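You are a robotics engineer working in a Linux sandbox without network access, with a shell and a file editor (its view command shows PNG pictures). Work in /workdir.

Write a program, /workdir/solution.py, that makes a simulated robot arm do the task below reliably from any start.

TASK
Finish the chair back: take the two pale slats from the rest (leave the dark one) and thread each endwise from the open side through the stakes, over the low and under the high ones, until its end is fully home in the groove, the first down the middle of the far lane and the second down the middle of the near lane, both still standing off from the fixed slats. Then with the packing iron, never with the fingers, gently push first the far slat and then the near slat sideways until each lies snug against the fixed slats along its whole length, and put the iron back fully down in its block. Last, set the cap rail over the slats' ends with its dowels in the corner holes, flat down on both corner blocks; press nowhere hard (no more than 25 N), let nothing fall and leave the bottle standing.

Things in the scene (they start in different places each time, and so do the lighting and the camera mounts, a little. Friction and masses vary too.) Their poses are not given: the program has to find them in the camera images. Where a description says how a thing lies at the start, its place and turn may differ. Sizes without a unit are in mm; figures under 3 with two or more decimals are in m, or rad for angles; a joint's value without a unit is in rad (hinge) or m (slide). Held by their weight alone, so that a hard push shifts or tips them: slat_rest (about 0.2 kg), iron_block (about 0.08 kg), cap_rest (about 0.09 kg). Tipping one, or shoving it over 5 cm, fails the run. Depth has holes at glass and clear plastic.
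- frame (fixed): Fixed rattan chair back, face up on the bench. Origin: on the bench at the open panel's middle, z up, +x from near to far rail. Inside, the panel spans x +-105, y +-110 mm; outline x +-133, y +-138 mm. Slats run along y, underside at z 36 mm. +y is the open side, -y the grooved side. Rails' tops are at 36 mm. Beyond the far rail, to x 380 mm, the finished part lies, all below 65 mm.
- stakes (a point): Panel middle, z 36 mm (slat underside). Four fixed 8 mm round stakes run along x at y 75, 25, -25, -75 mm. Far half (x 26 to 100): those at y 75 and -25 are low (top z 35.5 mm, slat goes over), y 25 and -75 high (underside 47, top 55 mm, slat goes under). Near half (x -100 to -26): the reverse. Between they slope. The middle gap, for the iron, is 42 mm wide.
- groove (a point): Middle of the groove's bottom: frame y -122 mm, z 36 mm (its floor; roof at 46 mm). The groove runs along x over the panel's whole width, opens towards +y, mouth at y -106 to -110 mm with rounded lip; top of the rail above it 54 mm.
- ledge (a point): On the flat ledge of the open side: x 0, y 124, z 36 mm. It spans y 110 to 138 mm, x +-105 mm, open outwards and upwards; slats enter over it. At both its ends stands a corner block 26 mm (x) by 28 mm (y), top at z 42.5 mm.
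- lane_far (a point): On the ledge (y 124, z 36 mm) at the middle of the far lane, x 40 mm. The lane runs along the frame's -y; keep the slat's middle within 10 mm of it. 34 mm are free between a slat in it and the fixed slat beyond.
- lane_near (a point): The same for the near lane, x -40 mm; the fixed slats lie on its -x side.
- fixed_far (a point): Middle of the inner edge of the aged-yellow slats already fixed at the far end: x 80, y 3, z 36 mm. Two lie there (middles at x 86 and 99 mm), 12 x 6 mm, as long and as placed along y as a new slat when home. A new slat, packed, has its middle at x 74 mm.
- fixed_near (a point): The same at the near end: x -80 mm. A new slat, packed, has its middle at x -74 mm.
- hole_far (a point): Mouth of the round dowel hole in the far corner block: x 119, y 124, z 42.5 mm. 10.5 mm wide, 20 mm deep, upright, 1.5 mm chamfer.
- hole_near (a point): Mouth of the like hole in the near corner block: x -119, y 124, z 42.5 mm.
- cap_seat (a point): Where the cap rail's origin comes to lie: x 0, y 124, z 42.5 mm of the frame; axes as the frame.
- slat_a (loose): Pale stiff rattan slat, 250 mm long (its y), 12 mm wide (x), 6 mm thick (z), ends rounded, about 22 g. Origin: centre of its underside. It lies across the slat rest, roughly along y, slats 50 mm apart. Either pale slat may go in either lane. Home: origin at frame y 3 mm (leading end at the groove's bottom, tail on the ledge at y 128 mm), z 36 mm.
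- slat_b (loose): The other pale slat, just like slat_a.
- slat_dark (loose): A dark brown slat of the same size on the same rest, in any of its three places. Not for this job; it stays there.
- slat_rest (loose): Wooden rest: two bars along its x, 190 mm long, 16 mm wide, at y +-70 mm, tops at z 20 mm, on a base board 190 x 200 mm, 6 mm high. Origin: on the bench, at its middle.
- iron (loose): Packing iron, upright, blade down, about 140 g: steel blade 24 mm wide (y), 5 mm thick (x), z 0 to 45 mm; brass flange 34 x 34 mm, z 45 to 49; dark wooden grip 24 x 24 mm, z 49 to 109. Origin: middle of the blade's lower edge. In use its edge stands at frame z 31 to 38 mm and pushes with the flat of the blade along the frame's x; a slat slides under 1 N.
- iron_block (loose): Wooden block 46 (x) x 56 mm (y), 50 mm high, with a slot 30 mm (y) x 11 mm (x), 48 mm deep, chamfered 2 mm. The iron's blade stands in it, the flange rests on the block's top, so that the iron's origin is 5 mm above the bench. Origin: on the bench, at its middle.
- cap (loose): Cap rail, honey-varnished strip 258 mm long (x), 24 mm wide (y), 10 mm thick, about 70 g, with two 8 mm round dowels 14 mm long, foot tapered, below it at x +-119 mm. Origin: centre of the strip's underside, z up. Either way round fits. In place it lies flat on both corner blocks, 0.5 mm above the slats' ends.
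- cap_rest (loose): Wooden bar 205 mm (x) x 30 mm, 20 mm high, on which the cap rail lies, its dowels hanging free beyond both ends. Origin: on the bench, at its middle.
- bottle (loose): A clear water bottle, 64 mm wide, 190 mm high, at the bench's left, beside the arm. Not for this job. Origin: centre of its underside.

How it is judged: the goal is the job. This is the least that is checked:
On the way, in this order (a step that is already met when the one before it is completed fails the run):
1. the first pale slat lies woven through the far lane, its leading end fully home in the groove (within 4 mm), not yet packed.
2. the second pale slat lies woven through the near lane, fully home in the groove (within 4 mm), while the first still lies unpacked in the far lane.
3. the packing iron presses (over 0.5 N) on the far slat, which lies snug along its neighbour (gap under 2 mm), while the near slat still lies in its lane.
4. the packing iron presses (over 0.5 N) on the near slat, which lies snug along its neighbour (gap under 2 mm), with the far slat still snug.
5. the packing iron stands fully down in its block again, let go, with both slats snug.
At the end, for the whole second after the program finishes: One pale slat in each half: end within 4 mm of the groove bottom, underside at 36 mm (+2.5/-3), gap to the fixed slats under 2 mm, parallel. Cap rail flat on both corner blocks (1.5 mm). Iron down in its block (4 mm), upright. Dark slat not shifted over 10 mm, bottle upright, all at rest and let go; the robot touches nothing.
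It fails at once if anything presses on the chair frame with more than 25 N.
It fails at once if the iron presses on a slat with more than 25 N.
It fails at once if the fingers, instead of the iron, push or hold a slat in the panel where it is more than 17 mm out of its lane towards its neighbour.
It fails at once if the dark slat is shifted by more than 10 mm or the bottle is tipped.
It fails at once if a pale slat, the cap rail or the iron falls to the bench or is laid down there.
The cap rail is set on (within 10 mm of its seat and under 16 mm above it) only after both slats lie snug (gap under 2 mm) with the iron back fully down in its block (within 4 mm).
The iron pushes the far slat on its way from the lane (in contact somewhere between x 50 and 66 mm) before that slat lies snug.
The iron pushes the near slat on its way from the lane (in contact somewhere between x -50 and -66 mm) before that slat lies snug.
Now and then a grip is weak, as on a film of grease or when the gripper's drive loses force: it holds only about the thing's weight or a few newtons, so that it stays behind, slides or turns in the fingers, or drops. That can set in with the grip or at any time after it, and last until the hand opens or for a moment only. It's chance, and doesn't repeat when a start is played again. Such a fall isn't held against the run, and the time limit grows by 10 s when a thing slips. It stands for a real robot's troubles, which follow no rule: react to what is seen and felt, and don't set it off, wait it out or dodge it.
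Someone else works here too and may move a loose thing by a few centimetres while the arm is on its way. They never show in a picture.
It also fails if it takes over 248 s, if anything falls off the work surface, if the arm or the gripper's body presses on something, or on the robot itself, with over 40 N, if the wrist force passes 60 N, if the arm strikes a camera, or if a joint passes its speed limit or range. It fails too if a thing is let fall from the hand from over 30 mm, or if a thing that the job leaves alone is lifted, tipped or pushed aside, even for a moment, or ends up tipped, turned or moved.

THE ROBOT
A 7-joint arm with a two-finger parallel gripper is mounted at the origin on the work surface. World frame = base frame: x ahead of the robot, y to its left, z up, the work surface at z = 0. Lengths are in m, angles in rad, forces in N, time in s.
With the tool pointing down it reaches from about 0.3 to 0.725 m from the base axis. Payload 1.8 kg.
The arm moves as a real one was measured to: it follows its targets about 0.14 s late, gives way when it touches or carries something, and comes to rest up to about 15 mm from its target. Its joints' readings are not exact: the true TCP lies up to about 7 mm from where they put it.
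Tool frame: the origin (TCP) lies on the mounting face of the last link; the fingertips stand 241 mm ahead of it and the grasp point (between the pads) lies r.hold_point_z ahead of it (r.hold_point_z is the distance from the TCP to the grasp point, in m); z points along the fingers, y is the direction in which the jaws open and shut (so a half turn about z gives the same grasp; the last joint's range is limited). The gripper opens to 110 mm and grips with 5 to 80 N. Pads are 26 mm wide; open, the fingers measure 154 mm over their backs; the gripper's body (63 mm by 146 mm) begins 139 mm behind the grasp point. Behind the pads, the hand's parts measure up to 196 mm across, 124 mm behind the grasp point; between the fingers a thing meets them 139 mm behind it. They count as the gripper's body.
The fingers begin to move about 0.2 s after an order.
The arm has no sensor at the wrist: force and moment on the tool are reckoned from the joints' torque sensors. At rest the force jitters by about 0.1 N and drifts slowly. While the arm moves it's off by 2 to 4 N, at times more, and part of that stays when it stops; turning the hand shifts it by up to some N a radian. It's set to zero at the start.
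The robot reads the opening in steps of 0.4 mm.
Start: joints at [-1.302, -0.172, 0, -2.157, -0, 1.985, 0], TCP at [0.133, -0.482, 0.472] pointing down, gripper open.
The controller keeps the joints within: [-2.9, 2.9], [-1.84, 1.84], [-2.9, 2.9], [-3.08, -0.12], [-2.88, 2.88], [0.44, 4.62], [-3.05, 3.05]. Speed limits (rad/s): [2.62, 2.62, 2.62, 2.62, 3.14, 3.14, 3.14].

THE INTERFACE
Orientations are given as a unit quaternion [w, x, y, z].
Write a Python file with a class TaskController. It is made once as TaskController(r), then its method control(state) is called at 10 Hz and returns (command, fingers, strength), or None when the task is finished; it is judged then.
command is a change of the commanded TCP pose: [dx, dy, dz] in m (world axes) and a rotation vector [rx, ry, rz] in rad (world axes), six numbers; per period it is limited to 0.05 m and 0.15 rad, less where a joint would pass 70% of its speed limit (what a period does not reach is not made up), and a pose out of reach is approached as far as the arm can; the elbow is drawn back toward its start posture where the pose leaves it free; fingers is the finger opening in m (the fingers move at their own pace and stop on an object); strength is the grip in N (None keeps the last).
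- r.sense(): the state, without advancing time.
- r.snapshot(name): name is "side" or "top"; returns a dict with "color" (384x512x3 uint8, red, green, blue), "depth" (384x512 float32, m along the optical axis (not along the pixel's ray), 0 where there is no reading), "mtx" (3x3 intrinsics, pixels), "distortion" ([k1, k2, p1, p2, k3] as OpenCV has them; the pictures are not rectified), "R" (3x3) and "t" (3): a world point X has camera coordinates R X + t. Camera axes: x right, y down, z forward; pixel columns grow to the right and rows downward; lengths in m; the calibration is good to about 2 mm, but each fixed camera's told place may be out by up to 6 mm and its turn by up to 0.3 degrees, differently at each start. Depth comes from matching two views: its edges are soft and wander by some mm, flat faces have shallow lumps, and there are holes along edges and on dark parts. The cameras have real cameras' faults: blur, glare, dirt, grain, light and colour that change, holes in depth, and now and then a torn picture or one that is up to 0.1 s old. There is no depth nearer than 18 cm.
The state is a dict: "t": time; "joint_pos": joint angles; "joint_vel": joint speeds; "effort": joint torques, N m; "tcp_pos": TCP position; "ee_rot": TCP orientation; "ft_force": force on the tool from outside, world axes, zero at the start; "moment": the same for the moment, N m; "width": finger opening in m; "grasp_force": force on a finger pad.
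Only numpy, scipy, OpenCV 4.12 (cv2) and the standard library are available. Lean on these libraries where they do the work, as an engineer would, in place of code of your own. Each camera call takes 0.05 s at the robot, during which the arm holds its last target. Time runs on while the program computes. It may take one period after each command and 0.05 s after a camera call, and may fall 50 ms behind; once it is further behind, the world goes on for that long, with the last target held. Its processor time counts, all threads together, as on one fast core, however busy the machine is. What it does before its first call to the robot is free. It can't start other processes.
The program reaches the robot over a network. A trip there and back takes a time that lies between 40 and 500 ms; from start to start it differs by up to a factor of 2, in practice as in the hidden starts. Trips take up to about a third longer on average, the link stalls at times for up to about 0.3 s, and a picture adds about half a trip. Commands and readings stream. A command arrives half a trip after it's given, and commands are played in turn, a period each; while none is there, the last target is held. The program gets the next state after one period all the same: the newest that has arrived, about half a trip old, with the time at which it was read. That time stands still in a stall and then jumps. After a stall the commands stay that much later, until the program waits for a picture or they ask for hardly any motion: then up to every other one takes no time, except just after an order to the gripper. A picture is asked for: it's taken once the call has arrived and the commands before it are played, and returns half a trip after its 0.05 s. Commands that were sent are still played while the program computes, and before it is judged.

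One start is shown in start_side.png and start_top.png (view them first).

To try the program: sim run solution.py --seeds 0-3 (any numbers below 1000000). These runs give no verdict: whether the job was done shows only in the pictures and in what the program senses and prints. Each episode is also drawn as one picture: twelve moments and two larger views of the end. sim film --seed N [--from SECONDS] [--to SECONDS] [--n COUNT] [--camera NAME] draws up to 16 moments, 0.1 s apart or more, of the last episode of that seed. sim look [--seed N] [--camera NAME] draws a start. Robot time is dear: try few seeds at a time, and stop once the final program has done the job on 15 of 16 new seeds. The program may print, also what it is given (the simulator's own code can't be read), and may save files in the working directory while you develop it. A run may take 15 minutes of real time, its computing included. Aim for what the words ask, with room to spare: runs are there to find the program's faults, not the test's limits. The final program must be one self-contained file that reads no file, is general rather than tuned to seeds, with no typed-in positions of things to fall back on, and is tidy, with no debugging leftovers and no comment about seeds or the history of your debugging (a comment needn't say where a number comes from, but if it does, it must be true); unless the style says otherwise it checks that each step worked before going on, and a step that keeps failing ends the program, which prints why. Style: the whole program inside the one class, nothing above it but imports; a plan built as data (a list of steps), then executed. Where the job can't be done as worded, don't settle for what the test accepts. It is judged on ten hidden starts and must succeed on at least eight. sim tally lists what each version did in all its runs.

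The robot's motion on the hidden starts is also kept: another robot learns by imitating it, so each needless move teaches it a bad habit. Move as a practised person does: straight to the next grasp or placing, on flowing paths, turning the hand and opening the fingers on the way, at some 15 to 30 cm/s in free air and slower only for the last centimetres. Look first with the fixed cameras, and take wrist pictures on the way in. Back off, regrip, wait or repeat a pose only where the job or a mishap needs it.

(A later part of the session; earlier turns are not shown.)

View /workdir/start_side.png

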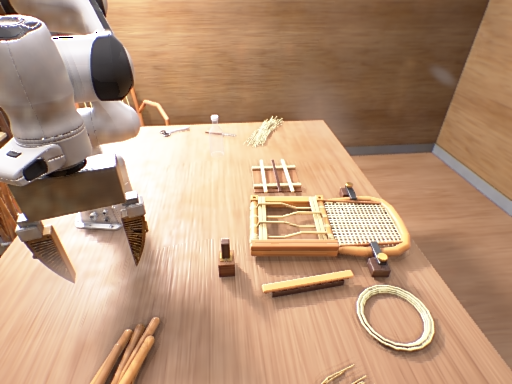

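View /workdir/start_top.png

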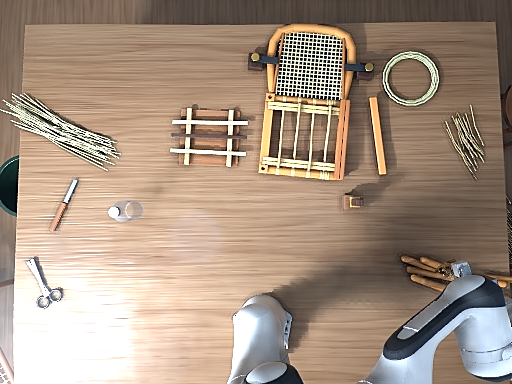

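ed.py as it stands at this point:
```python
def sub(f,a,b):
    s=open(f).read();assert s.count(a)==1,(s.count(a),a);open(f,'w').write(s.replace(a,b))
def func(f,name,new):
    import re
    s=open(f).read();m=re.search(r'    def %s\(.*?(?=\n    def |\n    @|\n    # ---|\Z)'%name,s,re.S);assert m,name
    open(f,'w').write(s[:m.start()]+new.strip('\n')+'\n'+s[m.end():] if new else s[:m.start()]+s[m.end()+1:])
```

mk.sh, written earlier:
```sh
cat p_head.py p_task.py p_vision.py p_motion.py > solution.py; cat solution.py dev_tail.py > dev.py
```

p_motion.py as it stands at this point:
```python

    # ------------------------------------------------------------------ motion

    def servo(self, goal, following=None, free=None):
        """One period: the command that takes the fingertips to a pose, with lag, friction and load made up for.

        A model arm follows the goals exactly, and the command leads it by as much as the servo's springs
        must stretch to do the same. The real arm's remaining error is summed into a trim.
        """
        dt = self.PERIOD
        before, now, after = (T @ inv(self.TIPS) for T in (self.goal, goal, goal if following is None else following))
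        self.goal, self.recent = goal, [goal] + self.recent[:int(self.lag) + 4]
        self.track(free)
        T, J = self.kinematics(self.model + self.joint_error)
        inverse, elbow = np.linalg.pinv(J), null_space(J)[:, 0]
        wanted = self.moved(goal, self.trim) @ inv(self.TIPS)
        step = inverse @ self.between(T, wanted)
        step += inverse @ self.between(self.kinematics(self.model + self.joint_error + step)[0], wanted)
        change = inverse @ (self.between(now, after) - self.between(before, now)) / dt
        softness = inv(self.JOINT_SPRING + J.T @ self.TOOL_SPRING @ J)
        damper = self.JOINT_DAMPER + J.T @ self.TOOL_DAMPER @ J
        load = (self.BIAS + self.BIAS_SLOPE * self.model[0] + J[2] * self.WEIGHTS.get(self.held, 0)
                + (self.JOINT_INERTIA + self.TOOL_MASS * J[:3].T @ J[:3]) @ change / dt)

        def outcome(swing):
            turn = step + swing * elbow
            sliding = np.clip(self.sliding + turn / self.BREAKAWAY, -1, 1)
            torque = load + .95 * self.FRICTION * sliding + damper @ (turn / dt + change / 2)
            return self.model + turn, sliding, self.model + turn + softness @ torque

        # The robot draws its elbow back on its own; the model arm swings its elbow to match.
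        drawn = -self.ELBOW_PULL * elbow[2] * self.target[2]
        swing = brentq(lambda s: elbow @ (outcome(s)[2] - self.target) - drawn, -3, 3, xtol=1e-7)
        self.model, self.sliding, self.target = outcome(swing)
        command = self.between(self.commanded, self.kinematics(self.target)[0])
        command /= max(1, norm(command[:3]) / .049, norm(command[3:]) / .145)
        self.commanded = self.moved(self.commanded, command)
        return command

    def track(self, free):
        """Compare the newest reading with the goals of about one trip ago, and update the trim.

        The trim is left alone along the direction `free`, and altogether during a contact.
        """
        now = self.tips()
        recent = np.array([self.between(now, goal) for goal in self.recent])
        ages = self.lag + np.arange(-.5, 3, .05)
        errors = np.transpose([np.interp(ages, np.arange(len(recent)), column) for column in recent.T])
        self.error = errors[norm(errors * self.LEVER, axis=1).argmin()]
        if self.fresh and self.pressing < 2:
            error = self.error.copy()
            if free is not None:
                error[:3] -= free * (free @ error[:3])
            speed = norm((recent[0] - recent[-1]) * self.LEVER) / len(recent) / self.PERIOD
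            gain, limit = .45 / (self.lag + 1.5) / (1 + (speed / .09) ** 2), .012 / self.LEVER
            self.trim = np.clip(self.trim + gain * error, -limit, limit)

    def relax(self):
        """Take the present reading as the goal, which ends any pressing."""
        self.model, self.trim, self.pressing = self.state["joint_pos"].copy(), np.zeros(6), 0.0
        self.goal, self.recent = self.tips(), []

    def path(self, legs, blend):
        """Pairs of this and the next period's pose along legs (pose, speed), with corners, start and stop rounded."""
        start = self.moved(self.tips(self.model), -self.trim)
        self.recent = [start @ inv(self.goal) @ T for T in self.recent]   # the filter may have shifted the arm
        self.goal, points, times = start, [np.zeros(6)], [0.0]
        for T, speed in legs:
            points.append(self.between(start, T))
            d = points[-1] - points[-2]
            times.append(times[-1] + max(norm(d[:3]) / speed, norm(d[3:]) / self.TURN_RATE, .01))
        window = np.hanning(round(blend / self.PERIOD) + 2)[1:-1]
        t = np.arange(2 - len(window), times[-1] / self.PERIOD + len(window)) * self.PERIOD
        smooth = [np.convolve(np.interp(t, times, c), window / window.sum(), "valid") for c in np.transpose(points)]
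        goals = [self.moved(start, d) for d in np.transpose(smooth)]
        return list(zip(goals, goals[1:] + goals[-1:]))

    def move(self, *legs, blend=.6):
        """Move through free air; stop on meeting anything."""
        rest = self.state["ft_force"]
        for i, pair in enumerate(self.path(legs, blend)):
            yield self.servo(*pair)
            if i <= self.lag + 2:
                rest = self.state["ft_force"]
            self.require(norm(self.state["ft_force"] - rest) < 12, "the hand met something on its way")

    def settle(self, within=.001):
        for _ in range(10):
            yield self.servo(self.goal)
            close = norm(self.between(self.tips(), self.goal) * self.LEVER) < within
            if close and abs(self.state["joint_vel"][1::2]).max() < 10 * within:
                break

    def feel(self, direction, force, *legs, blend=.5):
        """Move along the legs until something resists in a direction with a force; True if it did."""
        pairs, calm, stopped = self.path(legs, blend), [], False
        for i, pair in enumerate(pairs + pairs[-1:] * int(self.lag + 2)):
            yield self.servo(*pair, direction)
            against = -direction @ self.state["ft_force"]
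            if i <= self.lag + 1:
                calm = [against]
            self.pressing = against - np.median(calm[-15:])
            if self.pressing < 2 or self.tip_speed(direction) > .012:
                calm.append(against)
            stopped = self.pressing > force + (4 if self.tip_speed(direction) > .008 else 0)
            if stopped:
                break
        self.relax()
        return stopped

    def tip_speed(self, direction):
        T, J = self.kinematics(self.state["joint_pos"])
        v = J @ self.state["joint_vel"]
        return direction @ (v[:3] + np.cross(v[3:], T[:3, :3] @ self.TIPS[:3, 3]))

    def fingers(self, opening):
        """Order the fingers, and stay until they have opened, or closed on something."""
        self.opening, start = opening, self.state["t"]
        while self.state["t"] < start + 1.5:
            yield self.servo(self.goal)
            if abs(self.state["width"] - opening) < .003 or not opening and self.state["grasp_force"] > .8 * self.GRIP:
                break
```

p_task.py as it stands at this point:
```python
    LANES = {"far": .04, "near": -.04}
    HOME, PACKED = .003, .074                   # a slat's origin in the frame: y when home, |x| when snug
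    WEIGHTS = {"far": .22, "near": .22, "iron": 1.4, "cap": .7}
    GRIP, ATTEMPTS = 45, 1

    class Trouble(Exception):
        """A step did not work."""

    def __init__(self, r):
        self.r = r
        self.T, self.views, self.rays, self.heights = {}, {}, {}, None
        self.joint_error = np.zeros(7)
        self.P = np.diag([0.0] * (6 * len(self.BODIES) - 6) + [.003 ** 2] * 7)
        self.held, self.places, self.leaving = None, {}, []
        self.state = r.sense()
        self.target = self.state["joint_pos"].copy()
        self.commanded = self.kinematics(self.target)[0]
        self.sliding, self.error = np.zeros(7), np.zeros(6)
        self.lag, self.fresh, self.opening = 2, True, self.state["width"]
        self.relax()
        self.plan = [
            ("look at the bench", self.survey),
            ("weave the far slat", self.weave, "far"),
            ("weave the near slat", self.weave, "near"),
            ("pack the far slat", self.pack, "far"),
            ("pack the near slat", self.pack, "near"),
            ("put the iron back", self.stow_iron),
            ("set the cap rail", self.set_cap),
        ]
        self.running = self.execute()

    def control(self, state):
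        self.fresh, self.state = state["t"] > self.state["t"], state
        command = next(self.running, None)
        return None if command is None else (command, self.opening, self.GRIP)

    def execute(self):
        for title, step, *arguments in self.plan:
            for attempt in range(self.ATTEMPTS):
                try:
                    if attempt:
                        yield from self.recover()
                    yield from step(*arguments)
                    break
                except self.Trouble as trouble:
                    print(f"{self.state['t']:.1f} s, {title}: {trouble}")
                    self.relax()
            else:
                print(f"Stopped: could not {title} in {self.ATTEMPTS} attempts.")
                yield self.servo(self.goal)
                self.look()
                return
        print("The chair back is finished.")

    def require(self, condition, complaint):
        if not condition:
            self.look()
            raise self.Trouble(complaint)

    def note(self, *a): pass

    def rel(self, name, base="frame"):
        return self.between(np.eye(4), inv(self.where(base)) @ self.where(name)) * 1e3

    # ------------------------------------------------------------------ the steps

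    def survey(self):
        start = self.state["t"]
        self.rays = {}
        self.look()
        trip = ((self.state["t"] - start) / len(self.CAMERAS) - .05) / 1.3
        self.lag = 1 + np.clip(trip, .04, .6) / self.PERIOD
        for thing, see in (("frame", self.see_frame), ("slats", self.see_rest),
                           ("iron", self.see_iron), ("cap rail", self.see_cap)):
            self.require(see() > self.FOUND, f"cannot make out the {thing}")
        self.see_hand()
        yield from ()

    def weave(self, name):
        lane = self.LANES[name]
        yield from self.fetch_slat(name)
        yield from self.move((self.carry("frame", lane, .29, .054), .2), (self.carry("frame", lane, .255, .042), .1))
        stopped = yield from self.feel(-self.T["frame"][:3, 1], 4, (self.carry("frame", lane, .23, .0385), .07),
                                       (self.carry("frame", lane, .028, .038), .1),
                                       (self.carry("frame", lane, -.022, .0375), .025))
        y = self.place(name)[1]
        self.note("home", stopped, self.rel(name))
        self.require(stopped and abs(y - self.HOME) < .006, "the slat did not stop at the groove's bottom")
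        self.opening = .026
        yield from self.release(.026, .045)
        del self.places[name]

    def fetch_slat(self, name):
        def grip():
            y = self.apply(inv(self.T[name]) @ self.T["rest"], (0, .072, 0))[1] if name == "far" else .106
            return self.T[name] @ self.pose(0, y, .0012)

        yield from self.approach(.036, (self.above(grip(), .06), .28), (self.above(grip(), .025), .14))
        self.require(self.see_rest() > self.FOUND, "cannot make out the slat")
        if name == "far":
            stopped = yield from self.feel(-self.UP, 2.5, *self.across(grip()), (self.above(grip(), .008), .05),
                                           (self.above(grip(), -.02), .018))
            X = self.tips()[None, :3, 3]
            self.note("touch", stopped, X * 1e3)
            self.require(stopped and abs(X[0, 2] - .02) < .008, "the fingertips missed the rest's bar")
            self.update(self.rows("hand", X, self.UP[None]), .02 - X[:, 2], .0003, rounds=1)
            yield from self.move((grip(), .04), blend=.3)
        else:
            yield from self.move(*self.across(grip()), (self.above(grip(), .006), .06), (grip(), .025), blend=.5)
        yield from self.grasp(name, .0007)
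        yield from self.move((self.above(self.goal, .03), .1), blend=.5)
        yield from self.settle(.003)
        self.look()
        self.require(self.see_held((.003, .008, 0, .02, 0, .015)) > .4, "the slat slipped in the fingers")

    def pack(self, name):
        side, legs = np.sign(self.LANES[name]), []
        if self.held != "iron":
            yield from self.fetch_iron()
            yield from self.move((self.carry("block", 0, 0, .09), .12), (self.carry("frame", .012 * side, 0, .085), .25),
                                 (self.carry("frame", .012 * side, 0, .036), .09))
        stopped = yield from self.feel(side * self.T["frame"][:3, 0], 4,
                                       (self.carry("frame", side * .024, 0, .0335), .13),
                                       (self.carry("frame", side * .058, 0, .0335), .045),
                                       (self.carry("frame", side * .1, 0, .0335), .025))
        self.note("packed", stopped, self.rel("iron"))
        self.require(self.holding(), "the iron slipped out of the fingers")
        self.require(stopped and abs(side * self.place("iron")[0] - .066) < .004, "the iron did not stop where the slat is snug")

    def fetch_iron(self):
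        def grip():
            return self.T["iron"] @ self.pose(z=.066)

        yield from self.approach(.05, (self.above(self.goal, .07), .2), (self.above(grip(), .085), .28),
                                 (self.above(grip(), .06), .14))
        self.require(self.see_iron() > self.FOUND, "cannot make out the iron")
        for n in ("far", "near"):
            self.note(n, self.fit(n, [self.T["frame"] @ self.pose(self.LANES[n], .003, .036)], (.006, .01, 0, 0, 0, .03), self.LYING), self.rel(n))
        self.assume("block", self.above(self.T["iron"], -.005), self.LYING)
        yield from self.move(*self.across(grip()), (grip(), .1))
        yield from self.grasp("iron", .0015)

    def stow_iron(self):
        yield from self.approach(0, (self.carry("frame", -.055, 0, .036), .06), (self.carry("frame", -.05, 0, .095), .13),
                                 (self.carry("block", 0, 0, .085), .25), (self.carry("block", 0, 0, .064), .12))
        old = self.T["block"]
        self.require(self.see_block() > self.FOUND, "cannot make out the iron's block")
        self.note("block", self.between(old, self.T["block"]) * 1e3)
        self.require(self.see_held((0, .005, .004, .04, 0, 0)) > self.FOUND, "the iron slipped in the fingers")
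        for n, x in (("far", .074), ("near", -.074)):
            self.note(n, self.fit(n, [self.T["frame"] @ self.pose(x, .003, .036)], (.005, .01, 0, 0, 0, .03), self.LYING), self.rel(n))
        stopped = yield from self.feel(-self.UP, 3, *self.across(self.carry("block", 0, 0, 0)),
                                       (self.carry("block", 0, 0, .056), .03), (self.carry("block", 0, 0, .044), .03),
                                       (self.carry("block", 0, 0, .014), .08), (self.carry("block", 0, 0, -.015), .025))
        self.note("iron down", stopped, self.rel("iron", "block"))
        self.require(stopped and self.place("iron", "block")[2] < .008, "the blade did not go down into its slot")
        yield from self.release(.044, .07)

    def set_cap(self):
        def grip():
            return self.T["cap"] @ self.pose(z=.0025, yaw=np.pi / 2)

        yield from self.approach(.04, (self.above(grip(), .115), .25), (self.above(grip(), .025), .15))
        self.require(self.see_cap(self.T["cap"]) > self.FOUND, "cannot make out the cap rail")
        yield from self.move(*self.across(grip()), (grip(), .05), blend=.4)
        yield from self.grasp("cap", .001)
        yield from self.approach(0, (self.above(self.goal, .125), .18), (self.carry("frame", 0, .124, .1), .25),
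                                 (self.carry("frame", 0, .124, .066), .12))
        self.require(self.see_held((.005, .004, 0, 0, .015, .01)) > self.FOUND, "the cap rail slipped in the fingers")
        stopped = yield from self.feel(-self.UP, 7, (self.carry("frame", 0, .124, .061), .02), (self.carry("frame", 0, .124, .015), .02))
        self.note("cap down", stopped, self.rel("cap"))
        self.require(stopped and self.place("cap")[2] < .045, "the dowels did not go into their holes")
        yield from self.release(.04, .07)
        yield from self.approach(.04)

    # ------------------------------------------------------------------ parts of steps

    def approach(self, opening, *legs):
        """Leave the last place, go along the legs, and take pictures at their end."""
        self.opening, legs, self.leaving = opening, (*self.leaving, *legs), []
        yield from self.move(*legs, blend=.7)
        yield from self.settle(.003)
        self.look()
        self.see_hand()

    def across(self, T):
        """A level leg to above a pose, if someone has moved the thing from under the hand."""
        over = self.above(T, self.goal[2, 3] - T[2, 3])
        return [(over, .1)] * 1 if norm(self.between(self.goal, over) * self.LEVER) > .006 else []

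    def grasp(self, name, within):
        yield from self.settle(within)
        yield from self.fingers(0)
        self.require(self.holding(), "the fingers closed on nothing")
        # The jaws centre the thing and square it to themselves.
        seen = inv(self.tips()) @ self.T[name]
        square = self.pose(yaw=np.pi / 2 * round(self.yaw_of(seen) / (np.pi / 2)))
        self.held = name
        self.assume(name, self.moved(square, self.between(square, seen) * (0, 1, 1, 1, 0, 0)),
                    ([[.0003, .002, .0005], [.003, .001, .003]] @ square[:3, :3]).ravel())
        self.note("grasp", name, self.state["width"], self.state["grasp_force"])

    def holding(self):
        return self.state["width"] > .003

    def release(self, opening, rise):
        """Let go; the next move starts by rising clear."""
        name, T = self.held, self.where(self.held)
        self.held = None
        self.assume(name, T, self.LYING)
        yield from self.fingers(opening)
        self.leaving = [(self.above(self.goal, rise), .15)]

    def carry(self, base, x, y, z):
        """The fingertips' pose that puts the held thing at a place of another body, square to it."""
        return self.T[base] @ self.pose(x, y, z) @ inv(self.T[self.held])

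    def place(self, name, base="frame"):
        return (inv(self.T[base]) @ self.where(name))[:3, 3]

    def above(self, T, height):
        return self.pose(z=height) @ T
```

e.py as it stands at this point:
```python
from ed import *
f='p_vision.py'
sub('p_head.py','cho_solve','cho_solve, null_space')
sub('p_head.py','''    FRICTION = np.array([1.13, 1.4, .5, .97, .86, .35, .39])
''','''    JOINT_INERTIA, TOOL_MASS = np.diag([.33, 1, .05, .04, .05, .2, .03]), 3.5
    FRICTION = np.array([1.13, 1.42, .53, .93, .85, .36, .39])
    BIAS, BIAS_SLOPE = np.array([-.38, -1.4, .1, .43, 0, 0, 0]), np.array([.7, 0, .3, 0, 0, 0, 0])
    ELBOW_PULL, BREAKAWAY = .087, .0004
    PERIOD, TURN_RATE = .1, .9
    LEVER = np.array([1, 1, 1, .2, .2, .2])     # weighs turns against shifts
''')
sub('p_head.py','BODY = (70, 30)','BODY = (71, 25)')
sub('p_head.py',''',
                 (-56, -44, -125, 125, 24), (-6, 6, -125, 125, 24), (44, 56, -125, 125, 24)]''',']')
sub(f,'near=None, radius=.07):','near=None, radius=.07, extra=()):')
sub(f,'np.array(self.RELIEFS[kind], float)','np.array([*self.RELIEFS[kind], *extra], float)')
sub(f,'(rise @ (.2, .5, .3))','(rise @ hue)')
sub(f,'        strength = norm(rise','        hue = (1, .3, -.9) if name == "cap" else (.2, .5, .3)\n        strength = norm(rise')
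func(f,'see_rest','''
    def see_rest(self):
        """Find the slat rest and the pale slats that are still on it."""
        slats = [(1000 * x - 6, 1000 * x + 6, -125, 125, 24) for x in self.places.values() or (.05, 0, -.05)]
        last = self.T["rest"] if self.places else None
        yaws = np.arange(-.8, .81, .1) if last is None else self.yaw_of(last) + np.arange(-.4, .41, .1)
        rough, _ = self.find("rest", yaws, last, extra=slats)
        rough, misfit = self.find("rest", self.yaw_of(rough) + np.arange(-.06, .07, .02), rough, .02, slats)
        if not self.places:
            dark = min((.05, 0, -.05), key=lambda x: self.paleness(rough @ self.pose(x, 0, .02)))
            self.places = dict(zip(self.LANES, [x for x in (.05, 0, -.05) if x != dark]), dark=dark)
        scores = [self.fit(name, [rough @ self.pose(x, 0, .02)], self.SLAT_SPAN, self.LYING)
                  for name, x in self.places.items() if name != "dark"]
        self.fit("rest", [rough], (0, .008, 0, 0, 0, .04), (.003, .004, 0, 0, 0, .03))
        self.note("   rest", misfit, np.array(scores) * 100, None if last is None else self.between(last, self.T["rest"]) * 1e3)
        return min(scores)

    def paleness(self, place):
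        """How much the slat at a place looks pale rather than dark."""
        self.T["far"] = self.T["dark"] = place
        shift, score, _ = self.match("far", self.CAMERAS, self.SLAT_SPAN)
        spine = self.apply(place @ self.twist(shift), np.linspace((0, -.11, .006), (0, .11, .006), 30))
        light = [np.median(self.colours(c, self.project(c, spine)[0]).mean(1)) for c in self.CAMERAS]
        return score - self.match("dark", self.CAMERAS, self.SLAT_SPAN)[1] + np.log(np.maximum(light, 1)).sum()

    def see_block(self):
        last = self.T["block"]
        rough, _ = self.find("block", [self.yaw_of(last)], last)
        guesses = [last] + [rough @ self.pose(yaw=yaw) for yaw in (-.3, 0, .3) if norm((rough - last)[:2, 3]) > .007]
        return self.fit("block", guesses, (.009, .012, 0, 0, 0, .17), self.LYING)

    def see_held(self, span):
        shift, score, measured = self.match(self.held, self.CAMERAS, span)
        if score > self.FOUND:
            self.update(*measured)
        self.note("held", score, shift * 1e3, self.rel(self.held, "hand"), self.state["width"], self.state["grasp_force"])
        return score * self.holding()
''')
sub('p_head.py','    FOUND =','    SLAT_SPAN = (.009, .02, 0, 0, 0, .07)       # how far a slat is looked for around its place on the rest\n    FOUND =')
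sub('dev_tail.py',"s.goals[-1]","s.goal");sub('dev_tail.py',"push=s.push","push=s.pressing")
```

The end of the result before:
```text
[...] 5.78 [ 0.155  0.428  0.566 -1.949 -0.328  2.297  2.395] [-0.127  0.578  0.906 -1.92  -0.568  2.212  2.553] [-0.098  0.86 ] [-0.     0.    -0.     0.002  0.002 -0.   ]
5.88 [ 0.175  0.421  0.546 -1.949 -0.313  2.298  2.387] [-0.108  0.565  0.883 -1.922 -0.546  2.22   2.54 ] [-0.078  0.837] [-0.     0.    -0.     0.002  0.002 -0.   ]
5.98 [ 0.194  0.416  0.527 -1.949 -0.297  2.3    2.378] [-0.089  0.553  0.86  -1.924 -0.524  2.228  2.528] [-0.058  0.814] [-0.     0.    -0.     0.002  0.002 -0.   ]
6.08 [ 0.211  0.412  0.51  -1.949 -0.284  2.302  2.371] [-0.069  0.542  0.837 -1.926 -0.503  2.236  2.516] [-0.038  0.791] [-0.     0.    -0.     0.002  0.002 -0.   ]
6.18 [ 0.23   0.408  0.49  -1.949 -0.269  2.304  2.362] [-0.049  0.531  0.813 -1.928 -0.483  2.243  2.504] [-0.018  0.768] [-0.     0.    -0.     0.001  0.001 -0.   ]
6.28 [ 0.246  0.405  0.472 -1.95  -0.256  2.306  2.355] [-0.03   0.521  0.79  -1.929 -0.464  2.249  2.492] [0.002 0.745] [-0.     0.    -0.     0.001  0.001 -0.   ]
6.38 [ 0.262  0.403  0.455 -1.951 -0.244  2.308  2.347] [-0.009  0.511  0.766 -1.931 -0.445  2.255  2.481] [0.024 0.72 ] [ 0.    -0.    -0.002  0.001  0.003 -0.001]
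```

```bash
cd /workdir; cat > e.py <<'E'
from ed import *
f='p_motion.py'
sub(f,'''        self.model, self.sliding, self.target = outcome(swing)
''','''        self.model, self.sliding, self.target = outcome(swing)
        self.postures = np.vstack([self.model, self.postures[:-1]])
''')
sub(f,'norm(command[3:]) / .145)','norm(command[3:]) / .145, abs(inverse @ command).max() / .16)')
sub(f,'''        if self.fresh and self.pressing < 2:
''','''        if self.fresh and self.pressing < 2:
            elbow = null_space(self.kinematics(self.model)[1])[:, 0]
            drift = .2 * elbow * (elbow @ (self.state["joint_pos"] - self.postures[round(self.lag) - 1]))
            self.model, self.target, self.postures = self.model + drift, self.target + drift, self.postures + drift
''')
sub(f,'and update the trim.','''and update the trim and the model's elbow.''')
func(f,'relax','''
    def relax(self):
        """Take the present reading as the goal, which ends any pressing."""
        self.goal, self.recent, self.pressing = self.tips(), [], 0.0
        wanted = self.moved(self.goal, self.trim) @ inv(self.TIPS)
        for _ in range(3):
            T, J = self.kinematics(self.model + self.joint_error)
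            self.model = self.model + np.linalg.pinv(J) @ self.between(T, wanted)

    def sweep(self, end, speed):
        """Legs that swing round the arm's base to a pose, coming down late."""
        (r0, r1), (a0, a1) = (f([complex(*T[:2, 3]) for T in (self.goal, end)]) for f in (np.abs, np.angle))
        whole, legs = self.between(self.goal, end), []
        for u in np.linspace(0, 1, 11)[1:]:
            T = self.moved(self.goal, whole * (0, 0, u * u, u, u, u))
            r, a = r0 + u * (r1 - r0), a0 + u * (a1 - a0)
            T[:2, 3] = r * np.cos(a), r * np.sin(a)
            legs.append((T, speed))
        return legs
''')
sub(f,'.8 * self.GRIP','.8 * self.strength')
f='p_task.py'
sub(f,'''        self.target = self.state["joint_pos"].copy()
''','''        self.model = self.target = self.state["joint_pos"].copy()
        self.postures, self.trim, self.strength = np.tile(self.model, (8, 1)), np.zeros(6), 20
''')
sub(f,'self.opening, self.GRIP)','self.opening, self.strength)')
sub(f,'GRIP, ATTEMPTS = 45, 1','GRIPS = {"far": 22, "near": 22, "iron": 40, "cap": 35}\n    ATTEMPTS = 1')
sub(f,'''        yield from self.fingers(0)
''','''        self.strength = self.GRIPS[name]
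        yield from self.fingers(0)
''')
sub(f,'(self.above(grip(), .06), .28), (self.above(grip(), .025), .14))','*(self.sweep(self.above(grip(), .06), .3) if name=="far" else [(self.above(grip(), .06), .28)]), (self.above(grip(), .025), .14))')
sub(f,'''        self.require(self.see_block() > self.FOUND, "cannot make out the iron's block")
        self.note("block", self.between(old, self.T["block"]) * 1e3)
''','''        self.require(self.see_block() > self.FOUND, "cannot make out the iron's block")
        self.note("block", self.between(old, self.T["block"]) * 1e3)
        if norm((old - self.T["block"])[:3, 3]) < .006: self.T["block"] = old
''')
f='p_vision.py'
sub(f,'''        if score > self.FOUND:
            self.update(*measured)
        self.note("held"''','''        self.note("held"''')
E
python3 e.py; sh mk.sh; sim run dev.py --seeds 4-11 | grep -v -e " rest " -e drawn
```

```text
seed 4: ran (14.79 s, 0.92 s of it while the program computed)
  peaks (forces smoothed over 0.04 s; joint_speed as a share of its limit): {'wrist_N': 13.6, 'joint_speed': 0.24}
  printed:
      0.4    hand 0.678 [ 0.4  0.7 -1.1  2.3  1.   1.7] [ 0.6  1.4  0.6 -0.9 -0.2 -0.1 -0.4]
      6.6    hand 0.609 [ 1.1  2.9  2.7  4.2 -5.3  3. ] [ 2.1 -0.8  1.9  1.4 -0.3  2.1 -0.9]
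      8.1 touch True [[527.9 384.9  18.5]]
      9.1 grasp far 0.00962 22
     10.3 held 0.492 [-0.8 -3.   0.  10.   0.   0. ] [  0.  -67.3  -1.    0.1  -0.    0. ] 0.00703 22
     12.5 home True [ 40.5 259.2  42.4  27.6  -9.4   1. ]
    12.9 s, weave the far slat: the slat did not stop at the groove's bottom
    Stopped: could not weave the far slat in 1 attempts.
    d/r_6912.pkl
seed 5: ran (60.19 s, 1.48 s of it while the program computed)
  peaks (forces smoothed over 0.04 s; joint_speed as a share of its limit): {'wrist_N': 9.71, 'joint_speed': 0.31}
  printed:
      0.4    hand 0.657 [ 0.   2.4 -4.5  9.4  0.8  0.3] [ 0.4  5.1 -0.1 -4.1  1.9 -0.  -0.8]
      6.1    hand 0.7 [  4.1   4.7   5.9   5.7 -12.4   4.4] [ 2.   0.8  3.1  1.5  2.1  3.5 -1.6]
      7.7 touch True [[634.5 225.7  17.7]]
      8.7 grasp far 0.00962 22
     10.1 held 0.54 [-0.8  1.   0.   0.   0.  -7.5] [ -0.  -64.6  -0.6   0.1   0.    0. ] 0.00962 22
     15.5 home True [39.7  2.6 37.5  6.5  1.2  1.6]
     19.1    hand 0.682 [0.  0.4 0.  0.4 0.1 0.3] [ 2.2 -2.6  3.8  1.7  2.5  1.7 -2. ]
     20.8 grasp near 0.00962 22
     22.2 held 0.562 [0. 2. 0. 0. 0. 0.] [   0.  -106.2   -0.7   -0.2   -0.    -0. ] 0.00962 22
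     27.7 home True [-39.6   2.9  37.7   1.    0.2   4.9]
     31.5    hand 0.485 [-0.6  0.2 -0.1  0.7  0.6 -0.1] [ 2.  -3.3  3.7  0.7  2.5  1.4 -2.2]
     31.5 far 0.733 [39.6  2.4 36.   0.  -0.   2.2]
     31.5 near 0.705 [-39.3   3.2  36.   -0.1   0.    5.4]
     33.6 grasp iron 0.0218 40
     38.7 packed True [66.3  0.2 33.3  2.7 25.4 -0.4]
     41.3 packed True [-66.2  -0.2  34.8  -3.1 -19.    1.1]
     44.5    hand 0.562 [-0.2  0.1 -0.   0.5 -0.3 -0.7] [ 1.7 -3.8  3.6  0.   3.2  1.7 -2.1]
     44.5 block [ -0.   -1.6  -0.    0.1   0.  -10.3]
     44.5 held 0.42 [ 0.  -1.7 -3.  26.7  0.   0. ] [ -0.    0.3 -66.    0.7  -0.    0. ] 0.0218 40
     44.5 far 0.606 [73.5  3.5 36.   0.  -0.   2.3]
     44.5 near 0.629 [-72.8   3.1  36.   -0.   -0.    1.1]
     46.4 iron down True [-0.   0.2  4.9  0.5  0.7  0.1]
     51.0    hand 0.547 [-0.2  0.1 -0.  -0.1  1.   2.4] [ 1.9 -3.8  3.5  0.3  2.2  0.8 -3.6]
     52.7 grasp cap 0.0215 35
     56.4    hand 0.648 [-0.3  0.1 -0.  -0.1  0.4 -1.6] [ 1.8 -4.4  3.9 -0.7  2.1  0.7 -1.7]
     56.4 held 0.461 [1.7 0.  0.  0.  0.  0. ] [   -0.      0.3    -2.7     0.1     0.1 -1570.8] 0.0215 35
     57.6 cap down True [  0.2 123.7  55.6  -1.4   0.4  -0.3]
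    58.1 s, set the cap rail: the dowels did not go into their holes
    Stopped: could not set the cap rail in 1 attempts.
    d/r_3809.pkl
seed 6: ran (36.83 s, 1.17 s of it while the program computed)
  peaks (forces smoothed over 0.04 s; joint_speed as a share of its limit): {'wrist_N': 6.72, 'joint_speed': 0.22}
  printed:
      0.5    hand 0.719 [ 1.2 -0.1  0.7 -2.7  3.   6.1] [ 1.8 -1.   2.5  0.4 -3.5  0.3 -0.5]
      6.8    hand 0.622 [-1.6  3.2  0.7  1.6 -0.2  4.5] [ 4.7 -2.1  4.5  0.1 -3.   0.4 -0.6]
      8.3 touch True [[601.9 339.   18.9]]
      9.2 grasp far 0.00925 22
     10.6 held 0.718 [-0.8 -1.   0.   0.   0.   0. ] [ -0.  -75.7  -1.4  -0.5   0.   -0. ] 0.00925 22
     15.8 home True [40.   3.4 37.9  1.1  0.1  2.9]
     19.8    hand 0.654 [ 0.1 -0.4 -0.  -0.8 -0.3  0.4] [ 5.1 -4.2  4.1 -0.5 -3.3 -0.  -1. ]
     21.4 grasp near 0.00962 22
     22.9 held 0.66 [-1.5  1.   0.   0.   0.   0. ] [   0.  -106.2   -0.9   -0.    -0.     0. ] 0.00962 22
     28.1 home True [-39.6   3.6  38.1   1.7  -1.3   3.6]
     32.1    hand 0.775 [-1.4  0.4 -0.4  1.5  0.1 -2.3] [ 3.7 -6.5  4.3 -4.5 -2.7  1.  -0.6]
     32.1 far 0.712 [38.8  3.4 36.1 -0.2 -0.  -6.9]
     32.1 near 0.75 [-40.5   3.2  36.   -0.   -0.    3.5]
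    34.8 s, pack the far slat: the fingers closed on nothing
    Stopped: could not pack the far slat in 1 attempts.
    d/r_17060.pkl
seed 7: ran (61.46 s, 1.4 s of it while the program computed)
  peaks (forces smoothed over 0.04 s; joint_speed as a share of its limit): {'wrist_N': 12.81, 'joint_speed': 0.24}
  printed:
      0.4    hand 0.75 [ 0.   1.9 -3.5  6.9  1.9  2. ] [ 0.6  3.9  0.5 -3.3  0.   0.  -0.9]
      5.9    hand 0.678 [ 2.3  5.   4.1  5.1 -8.5  5. ] [ 2.9  0.8  3.9  0.6  1.1  2.6 -1.6]
      7.5 touch True [[608.7 225.6  17.3]]
      8.5 grasp far 0.00962 22
      9.9 held 0.646 [-1.5  1.   0.  10.   0.   0. ] [  0.  -68.2  -0.9   0.    0.    0. ] 0.00962 22
     15.2 home True [39.7  2.5 37.4  8.2  0.9  1.4]
     19.0    hand 0.717 [ 0.3  0.4  0.1  0.6 -0.4 -0. ] [ 3.3 -3.3  4.3  0.9  1.8  1.2 -1.8]
     20.8 grasp near 0.00962 22
     22.2 held 0.602 [-1.5  1.   0.   0.   0.   0. ] [   0.  -106.2   -0.8    0.    -0.    -0. ] 0.00962 22
     27.3 home True [-39.7   2.9  37.7   1.    0.2   3.7]
     31.3    hand 0.732 [-0.8  0.4 -0.   0.8  1.4  1. ] [ 3.4 -3.9  4.1  0.2  1.   0.1 -2.7]
     31.3 far 0.699 [39.4  3.1 36.1  0.  -0.   5.8]
     31.3 near 0.746 [-39.8   2.6  36.    0.   -0.    5.1]
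     33.2 grasp iron 0.0222 40
     38.6 packed True [66.4 -0.  33.3  1.9 24.3  0.5]
     41.3 packed True [-66.   -0.1  35.2  -3.5 -23.5   1.9]
     45.2    hand 0.8 [-0.4  0.2  0.1  0.6  0.8  0.2] [ 3.5 -4.4  3.7 -0.1  0.8 -0.9 -3. ]
     45.2 block [-0.7 -1.7  0.   0.   0.  -5.4]
     45.2 held 0.531 [ 0.   2.5  0.  13.3  0.   0. ] [  0.    0.2 -65.7   0.4  -0.   -0. ] 0.0222 40
     45.2 far 0.595 [73.5  2.5 36.1 -0.1 -0.   5.6]
     45.2 near 0.681 [-72.8   2.   36.   -0.   -0.   -0.6]
     47.1 iron down True [0.1 0.2 5.  0.1 0.5 0.1]
     51.9    hand 0.544 [ 0.2 -0.  -0.1  0.3 -0.3 -2.8] [ 3.4 -3.6  3.8  0.9  1.2 -1.1 -0.5]
     53.5 grasp cap 0.0215 35
     57.1    hand 0.607 [-0.2  0.  -0.  -0.   0.2 -1.9] [ 3.5 -4.   3.6  0.5  1.3 -1.1  1.4]
     57.1 held 0.447 [2.5 4.  0.  0.  0.  5. ] [    0.      0.4    -2.      0.3     0.3 -1570.8] 0.0215 35
     59.0 cap down True [ -0.6 122.6  48.7  -3.7  -4.2   4.9]
    59.5 s, set the cap rail: the dowels did not go into their holes
    Stopped: could not set the cap rail in 1 attempts.
    d/r_5954.pkl
seed 8: ran (60.93 s, 1.49 s of it while the program computed)
  peaks (forces smoothed over 0.04 s; joint_speed as a share of its limit): {'wrist_N': 8.65, 'joint_speed': 0.28}; upsets: ['bottle was moved 16 mm at 7.0 s']
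  printed:
      0.4    hand 0.747 [ 0.3  1.2 -3.   4.8  2.7  3.5] [ 0.9  3.9  1.1 -2.5 -1.3  1.1 -0.9]
      6.3    hand 0.663 [ 2.5  2.3  3.4  4.1 -7.1  1.4] [ 1.5  1.   1.9  0.8 -1.1  3.3 -1.5]
      7.9 touch True [[543.6 317.9  17.1]]
      8.9 grasp far 0.00962 22
     10.2 held 0.482 [-1.5 -2.   0.  10.   0.   7.5] [ -0.  -70.4  -1.   -0.1  -0.    0. ] 0.00962 22
     15.5 home True [40.2  2.1 37.7  1.7  0.1  2.9]
     19.0    hand 0.683 [ 0.2  0.2  0.   0.3 -0.1 -0. ] [ 1.8 -3.8  2.   0.5 -0.2  1.2 -1.5]
     20.7 grasp near 0.00925 22
     22.0 held 0.527 [-0.8 -2.   0.   0.   0.   0. ] [   0.  -106.2   -1.4   -0.     0.    -0. ] 0.00925 22
     27.3 home True [-39.8   3.7  38.    1.2  -0.3   3.9]
     31.6    hand 0.756 [-0.5  0.2 -0.1  1.4 -0.9 -2.1] [ 0.4 -4.9  2.9 -1.3  0.9  1.7 -0.8]
     31.6 far 0.706 [40.   2.6 36.   0.  -0.   2.7]
     31.6 near 0.754 [-39.9   2.1  36.    0.   -0.    2.3]
     33.6 grasp iron 0.0218 40
     39.4 packed True [66.4 -0.1 33.4  0.2 25.5 -0.3]
     42.2 packed True [-66.2   0.2  35.3  -1.2 -27.    1. ]
     46.1    hand 0.76 [-0.2  0.2  0.   0.9 -0.4 -1.1] [-0.2 -5.5  3.1 -2.1  1.7  1.5 -0.5]
     46.1 block [-1.4 -1.6 -0.   0.  -0.  18.1]
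     46.1 held 0.519 [ 0.   3.3 -2.  13.3  0.   0. ] [ -0.    0.3 -65.8   0.6   0.    0. ] 0.0218 40
     46.1 far 0.566 [73.7  3.6 36.   0.  -0.  -1.9]
     46.1 near 0.676 [-72.5  13.1  36.    0.   -0.   -1.7]
     48.0 iron down True [ 0.2 -0.   4.9 -0.2  0.1  0. ]
     52.6    hand 0.549 [ 0.2 -0.1 -0.   0.  -0.7 -2.2] [ 0.1 -5.4  2.7 -2.1  2.3  2.3  1.3]
     54.1 grasp cap 0.0215 35
     57.6    hand 0.512 [-0.   0.  -0.  -0.1 -0.2 -0.8] [ 0.3 -5.6  2.5 -2.4  2.2  2.7  2.2]
     57.6 held 0.493 [ 0.8  4.   0.   0.   0.  -5. ] [   -0.      0.3    -2.      0.2     0.2 -1570.8] 0.0215 35
     58.5 cap down True [  0.1 123.7  55.8  -0.5   0.1  -0.3]
    59.0 s, set the cap rail: the dowels did not go into their holes
    Stopped: could not set the cap rail in 1 attempts.
    d/r_6250.pkl
seed 9: ran (50.95 s, 1.1 s of it while the program computed)
  peaks (forces smoothed over 0.04 s; joint_speed as a share of its limit): {'wrist_N': 6.03, 'joint_speed': 0.31}
  printed:
      0.4    hand 0.673 [ 2.2 -0.2  1.4 -2.6 -1.5  2.7] [ 1.8 -1.4  1.7  1.6  1.1 -0.1  0.4]
      6.6    hand 0.68 [ 0.   3.3  2.3  3.8 -3.   3. ] [ 3.5 -3.3  3.8  3.2  1.9  0.8  0.2]
      8.0 touch True [[630.1 355.8  21.2]]
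      9.2 grasp far 0.00962 22
     10.4 held 0.473 [  1.5   0.    0.  -10.    0.    0. ] [  0.  -65.7  -1.   -0.1  -0.    0. ] 0.00962 22
     15.7 home True [39.6  4.3 37.6  4.6  1.1  2.7]
     19.4    hand 0.683 [ 0.3  0.6  0.1  1.1 -0.7  0.1] [ 3.4 -0.9  4.1  4.6  2.2  2.7  0.1]
     21.2 grasp near 0.00962 22
     22.4 held 0.587 [ 1.5 -5.   0.  20.   0.   0. ] [  -0.  -106.1   -0.8    0.     0.     0. ] 0.00962 22
     27.5 home True [-40.    4.1  37.8   0.2   0.1  -0. ]
     31.7    hand 0.692 [-0.2 -0.1 -0.1  0.3 -0.9 -2.7] [ 2.7 -1.3  4.4  3.4  3.   4.1  1.8]
     31.7 far 0.731 [40.1  2.9 36.  -0.   0.   2. ]
     31.7 near 0.732 [-40.   13.2  36.   -0.    0.   -7. ]
     35.6 grasp iron 0.0222 39.7
     41.3 packed True [68.  -0.1 33.4  0.7 30.8  0.1]
     44.1 packed True [-68.1  -0.2  35.3  -2.3 -24.6   0.2]
     47.7    hand 0.489 [-0.5  0.  -0.1  0.2  0.8  2.6] [ 2.4 -1.8  4.5  2.6  2.4  3.9 -0.7]
     47.7 block [ -0.4  -1.6  -0.    0.    0.1 -62.2]
     47.7 held 0.583 [ 0.  -1.7  3.  -6.7  0.   0. ] [ -0.    0.  -65.4   0.1  -0.   -0. ] 0.0226 27.2
     47.7 far 0.597 [73.6  4.9 36.  -0.1 -0.   2.8]
     47.7 near 0.605 [-73.    3.   36.   -0.   -0.   -3.1]
     48.6 iron down True [ 0.5  0.1 50.3 -0.1 -0.3 -0.4]
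    49.0 s, put the iron back: the blade did not go down into its slot
    Stopped: could not put the iron back in 1 attempts.
    d/r_8079.pkl
seed 10: ran (62.24 s, 1.43 s of it while the program computed)
  peaks (forces smoothed over 0.04 s; joint_speed as a share of its limit): {'wrist_N': 9.78, 'joint_speed': 0.28}
  printed:
      0.4    hand 0.73 [ 1.6  1.7 -2.4  4.9  1.   3.7] [ 1.8  2.7  1.7 -2.3  0.7  0.  -0.5]
      6.7    hand 0.63 [ 1.9  3.5  4.   6.5 -6.6  1.7] [ 2.7 -0.4  3.4  1.4  2.   2.4 -1.1]
      8.2 touch True [[553.1 394.7  18.4]]
      9.2 grasp far 0.00925 22
     10.4 held 0.649 [0. 4. 0. 0. 0. 0.] [ -0.  -69.9  -1.2  -0.2   0.    0. ] 0.00925 22
     16.5 home True [40.   1.3 37.5  4.7  0.1  3.5]
     20.5    hand 0.7 [-0.1 -0.2 -0.  -0.4  0.4 -0.1] [ 2.7 -3.1  3.4  0.9  2.4  0.9 -1.2]
     22.3 grasp near 0.00925 22
     23.5 held 0.641 [0. 2. 0. 0. 0. 0.] [   0.  -106.2   -0.9    0.    -0.     0. ] 0.00925 22
     29.5 home True [-39.8   1.4  37.6   5.1  -0.2   4.1]
     33.7    hand 0.714 [-1.2  0.4 -0.2  1.5  1.6  0.3] [ 1.4 -4.2  4.4 -1.   1.5 -0.3 -1.9]
     33.7 far 0.708 [39.3  2.1 36.  -0.  -0.   3.6]
     33.7 near 0.766 [-40.1   2.4  36.   -0.   -0.    6.3]
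     35.7 grasp iron 0.0222 40
     41.1 packed True [66.2  0.1 33.4  0.7 26.3 -0.7]
     43.8 packed True [-66.4  -0.   35.1  -1.6 -24.8  -0.5]
     47.3    hand 0.771 [-0.2  0.1 -0.   0.5  0.3 -0.1] [ 1.2 -4.3  4.6 -1.   1.5 -1.1 -1.8]
     47.3 block [-0.5 -2.2 -0.  -0.  -0.1 15. ]
     47.3 held 0.514 [ 0.  -5.  -3.   6.7  0.   0. ] [  0.    0.3 -65.7   0.6   0.    0. ] 0.0218 40
     47.3 far 0.616 [73.6  2.2 36.   0.  -0.   2.8]
     47.3 near 0.644 [-72.6  11.7  36.    0.   -0.   -0.4]
     49.1 iron down True [ 0.   0.2  4.9  0.4  0.5 -0.1]
     53.5    hand 0.806 [-0.  -0.  -0.   0.3 -0.2 -1.8] [ 1.3 -4.2  4.2 -0.8  2.1 -1.2 -0.6]
     55.1 grasp cap 0.0215 35
     59.0    hand 0.591 [-0.2  0.   0.   0.   0.1 -1.5] [ 1.4 -4.7  4.1 -1.4  2.2 -1.1  0.8]
     59.0 held 0.484 [1.7 4.  0.  0.  0.  0. ] [   -0.      0.3    -2.1     0.3     0.3 -1570.8] 0.0215 35
     60.0 cap down True [  0.1 123.7  55.6  -0.7   0.1  -0.3]
    60.4 s, set the cap rail: the dowels did not go into their holes
    Stopped: could not set the cap rail in 1 attempts.
    d/r_45896.pkl
seed 11: ran (24.92 s, 1.11 s of it while the program computed)
  peaks (forces smoothed over 0.04 s; joint_speed as a share of its limit): {'wrist_N': 5.57, 'joint_speed': 0.22}
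  printed:
      0.3    hand 0.631 [ 0.6  1.2 -2.7  5.5 -0.9 -0.5] [ 0.4  3.8 -0.1 -1.9  2.5  0.6 -0.2]
      6.7    hand 0.629 [ 1.2  6.7  6.1  9.3 -9.   5.4] [ 3.8 -1.4  3.5  2.7  4.2  3.4 -0.8]
      8.3 touch True [[588.6 385.3  19.9]]
      9.3 grasp far 0.00962 22
     10.5 held 0.616 [ 0. -3.  0. 10.  0.  0.] [  0.  -69.3  -1.1   0.2  -0.   -0. ] 0.00962 22
     16.0 home True [40.2  2.9 38.1  1.2 -1.4  2.8]
     19.7    hand 0.652 [ 0.2  0.7  0.1  0.7 -0.9  0.6] [ 4.2 -1.1  3.7  3.8  4.1  4.3 -0.7]
     21.5 grasp near 0.00962 22
     22.7 held 0.363 [ 0. -2.  0. 10.  0.  0.] [  -0.  -106.2   -0.8   -0.1    0.     0. ] 0.00962 22
    23.1 s, weave the near slat: the slat slipped in the fingers
    Stopped: could not weave the near slat in 1 attempts.
    d/r_22615.pkl
8 run
```

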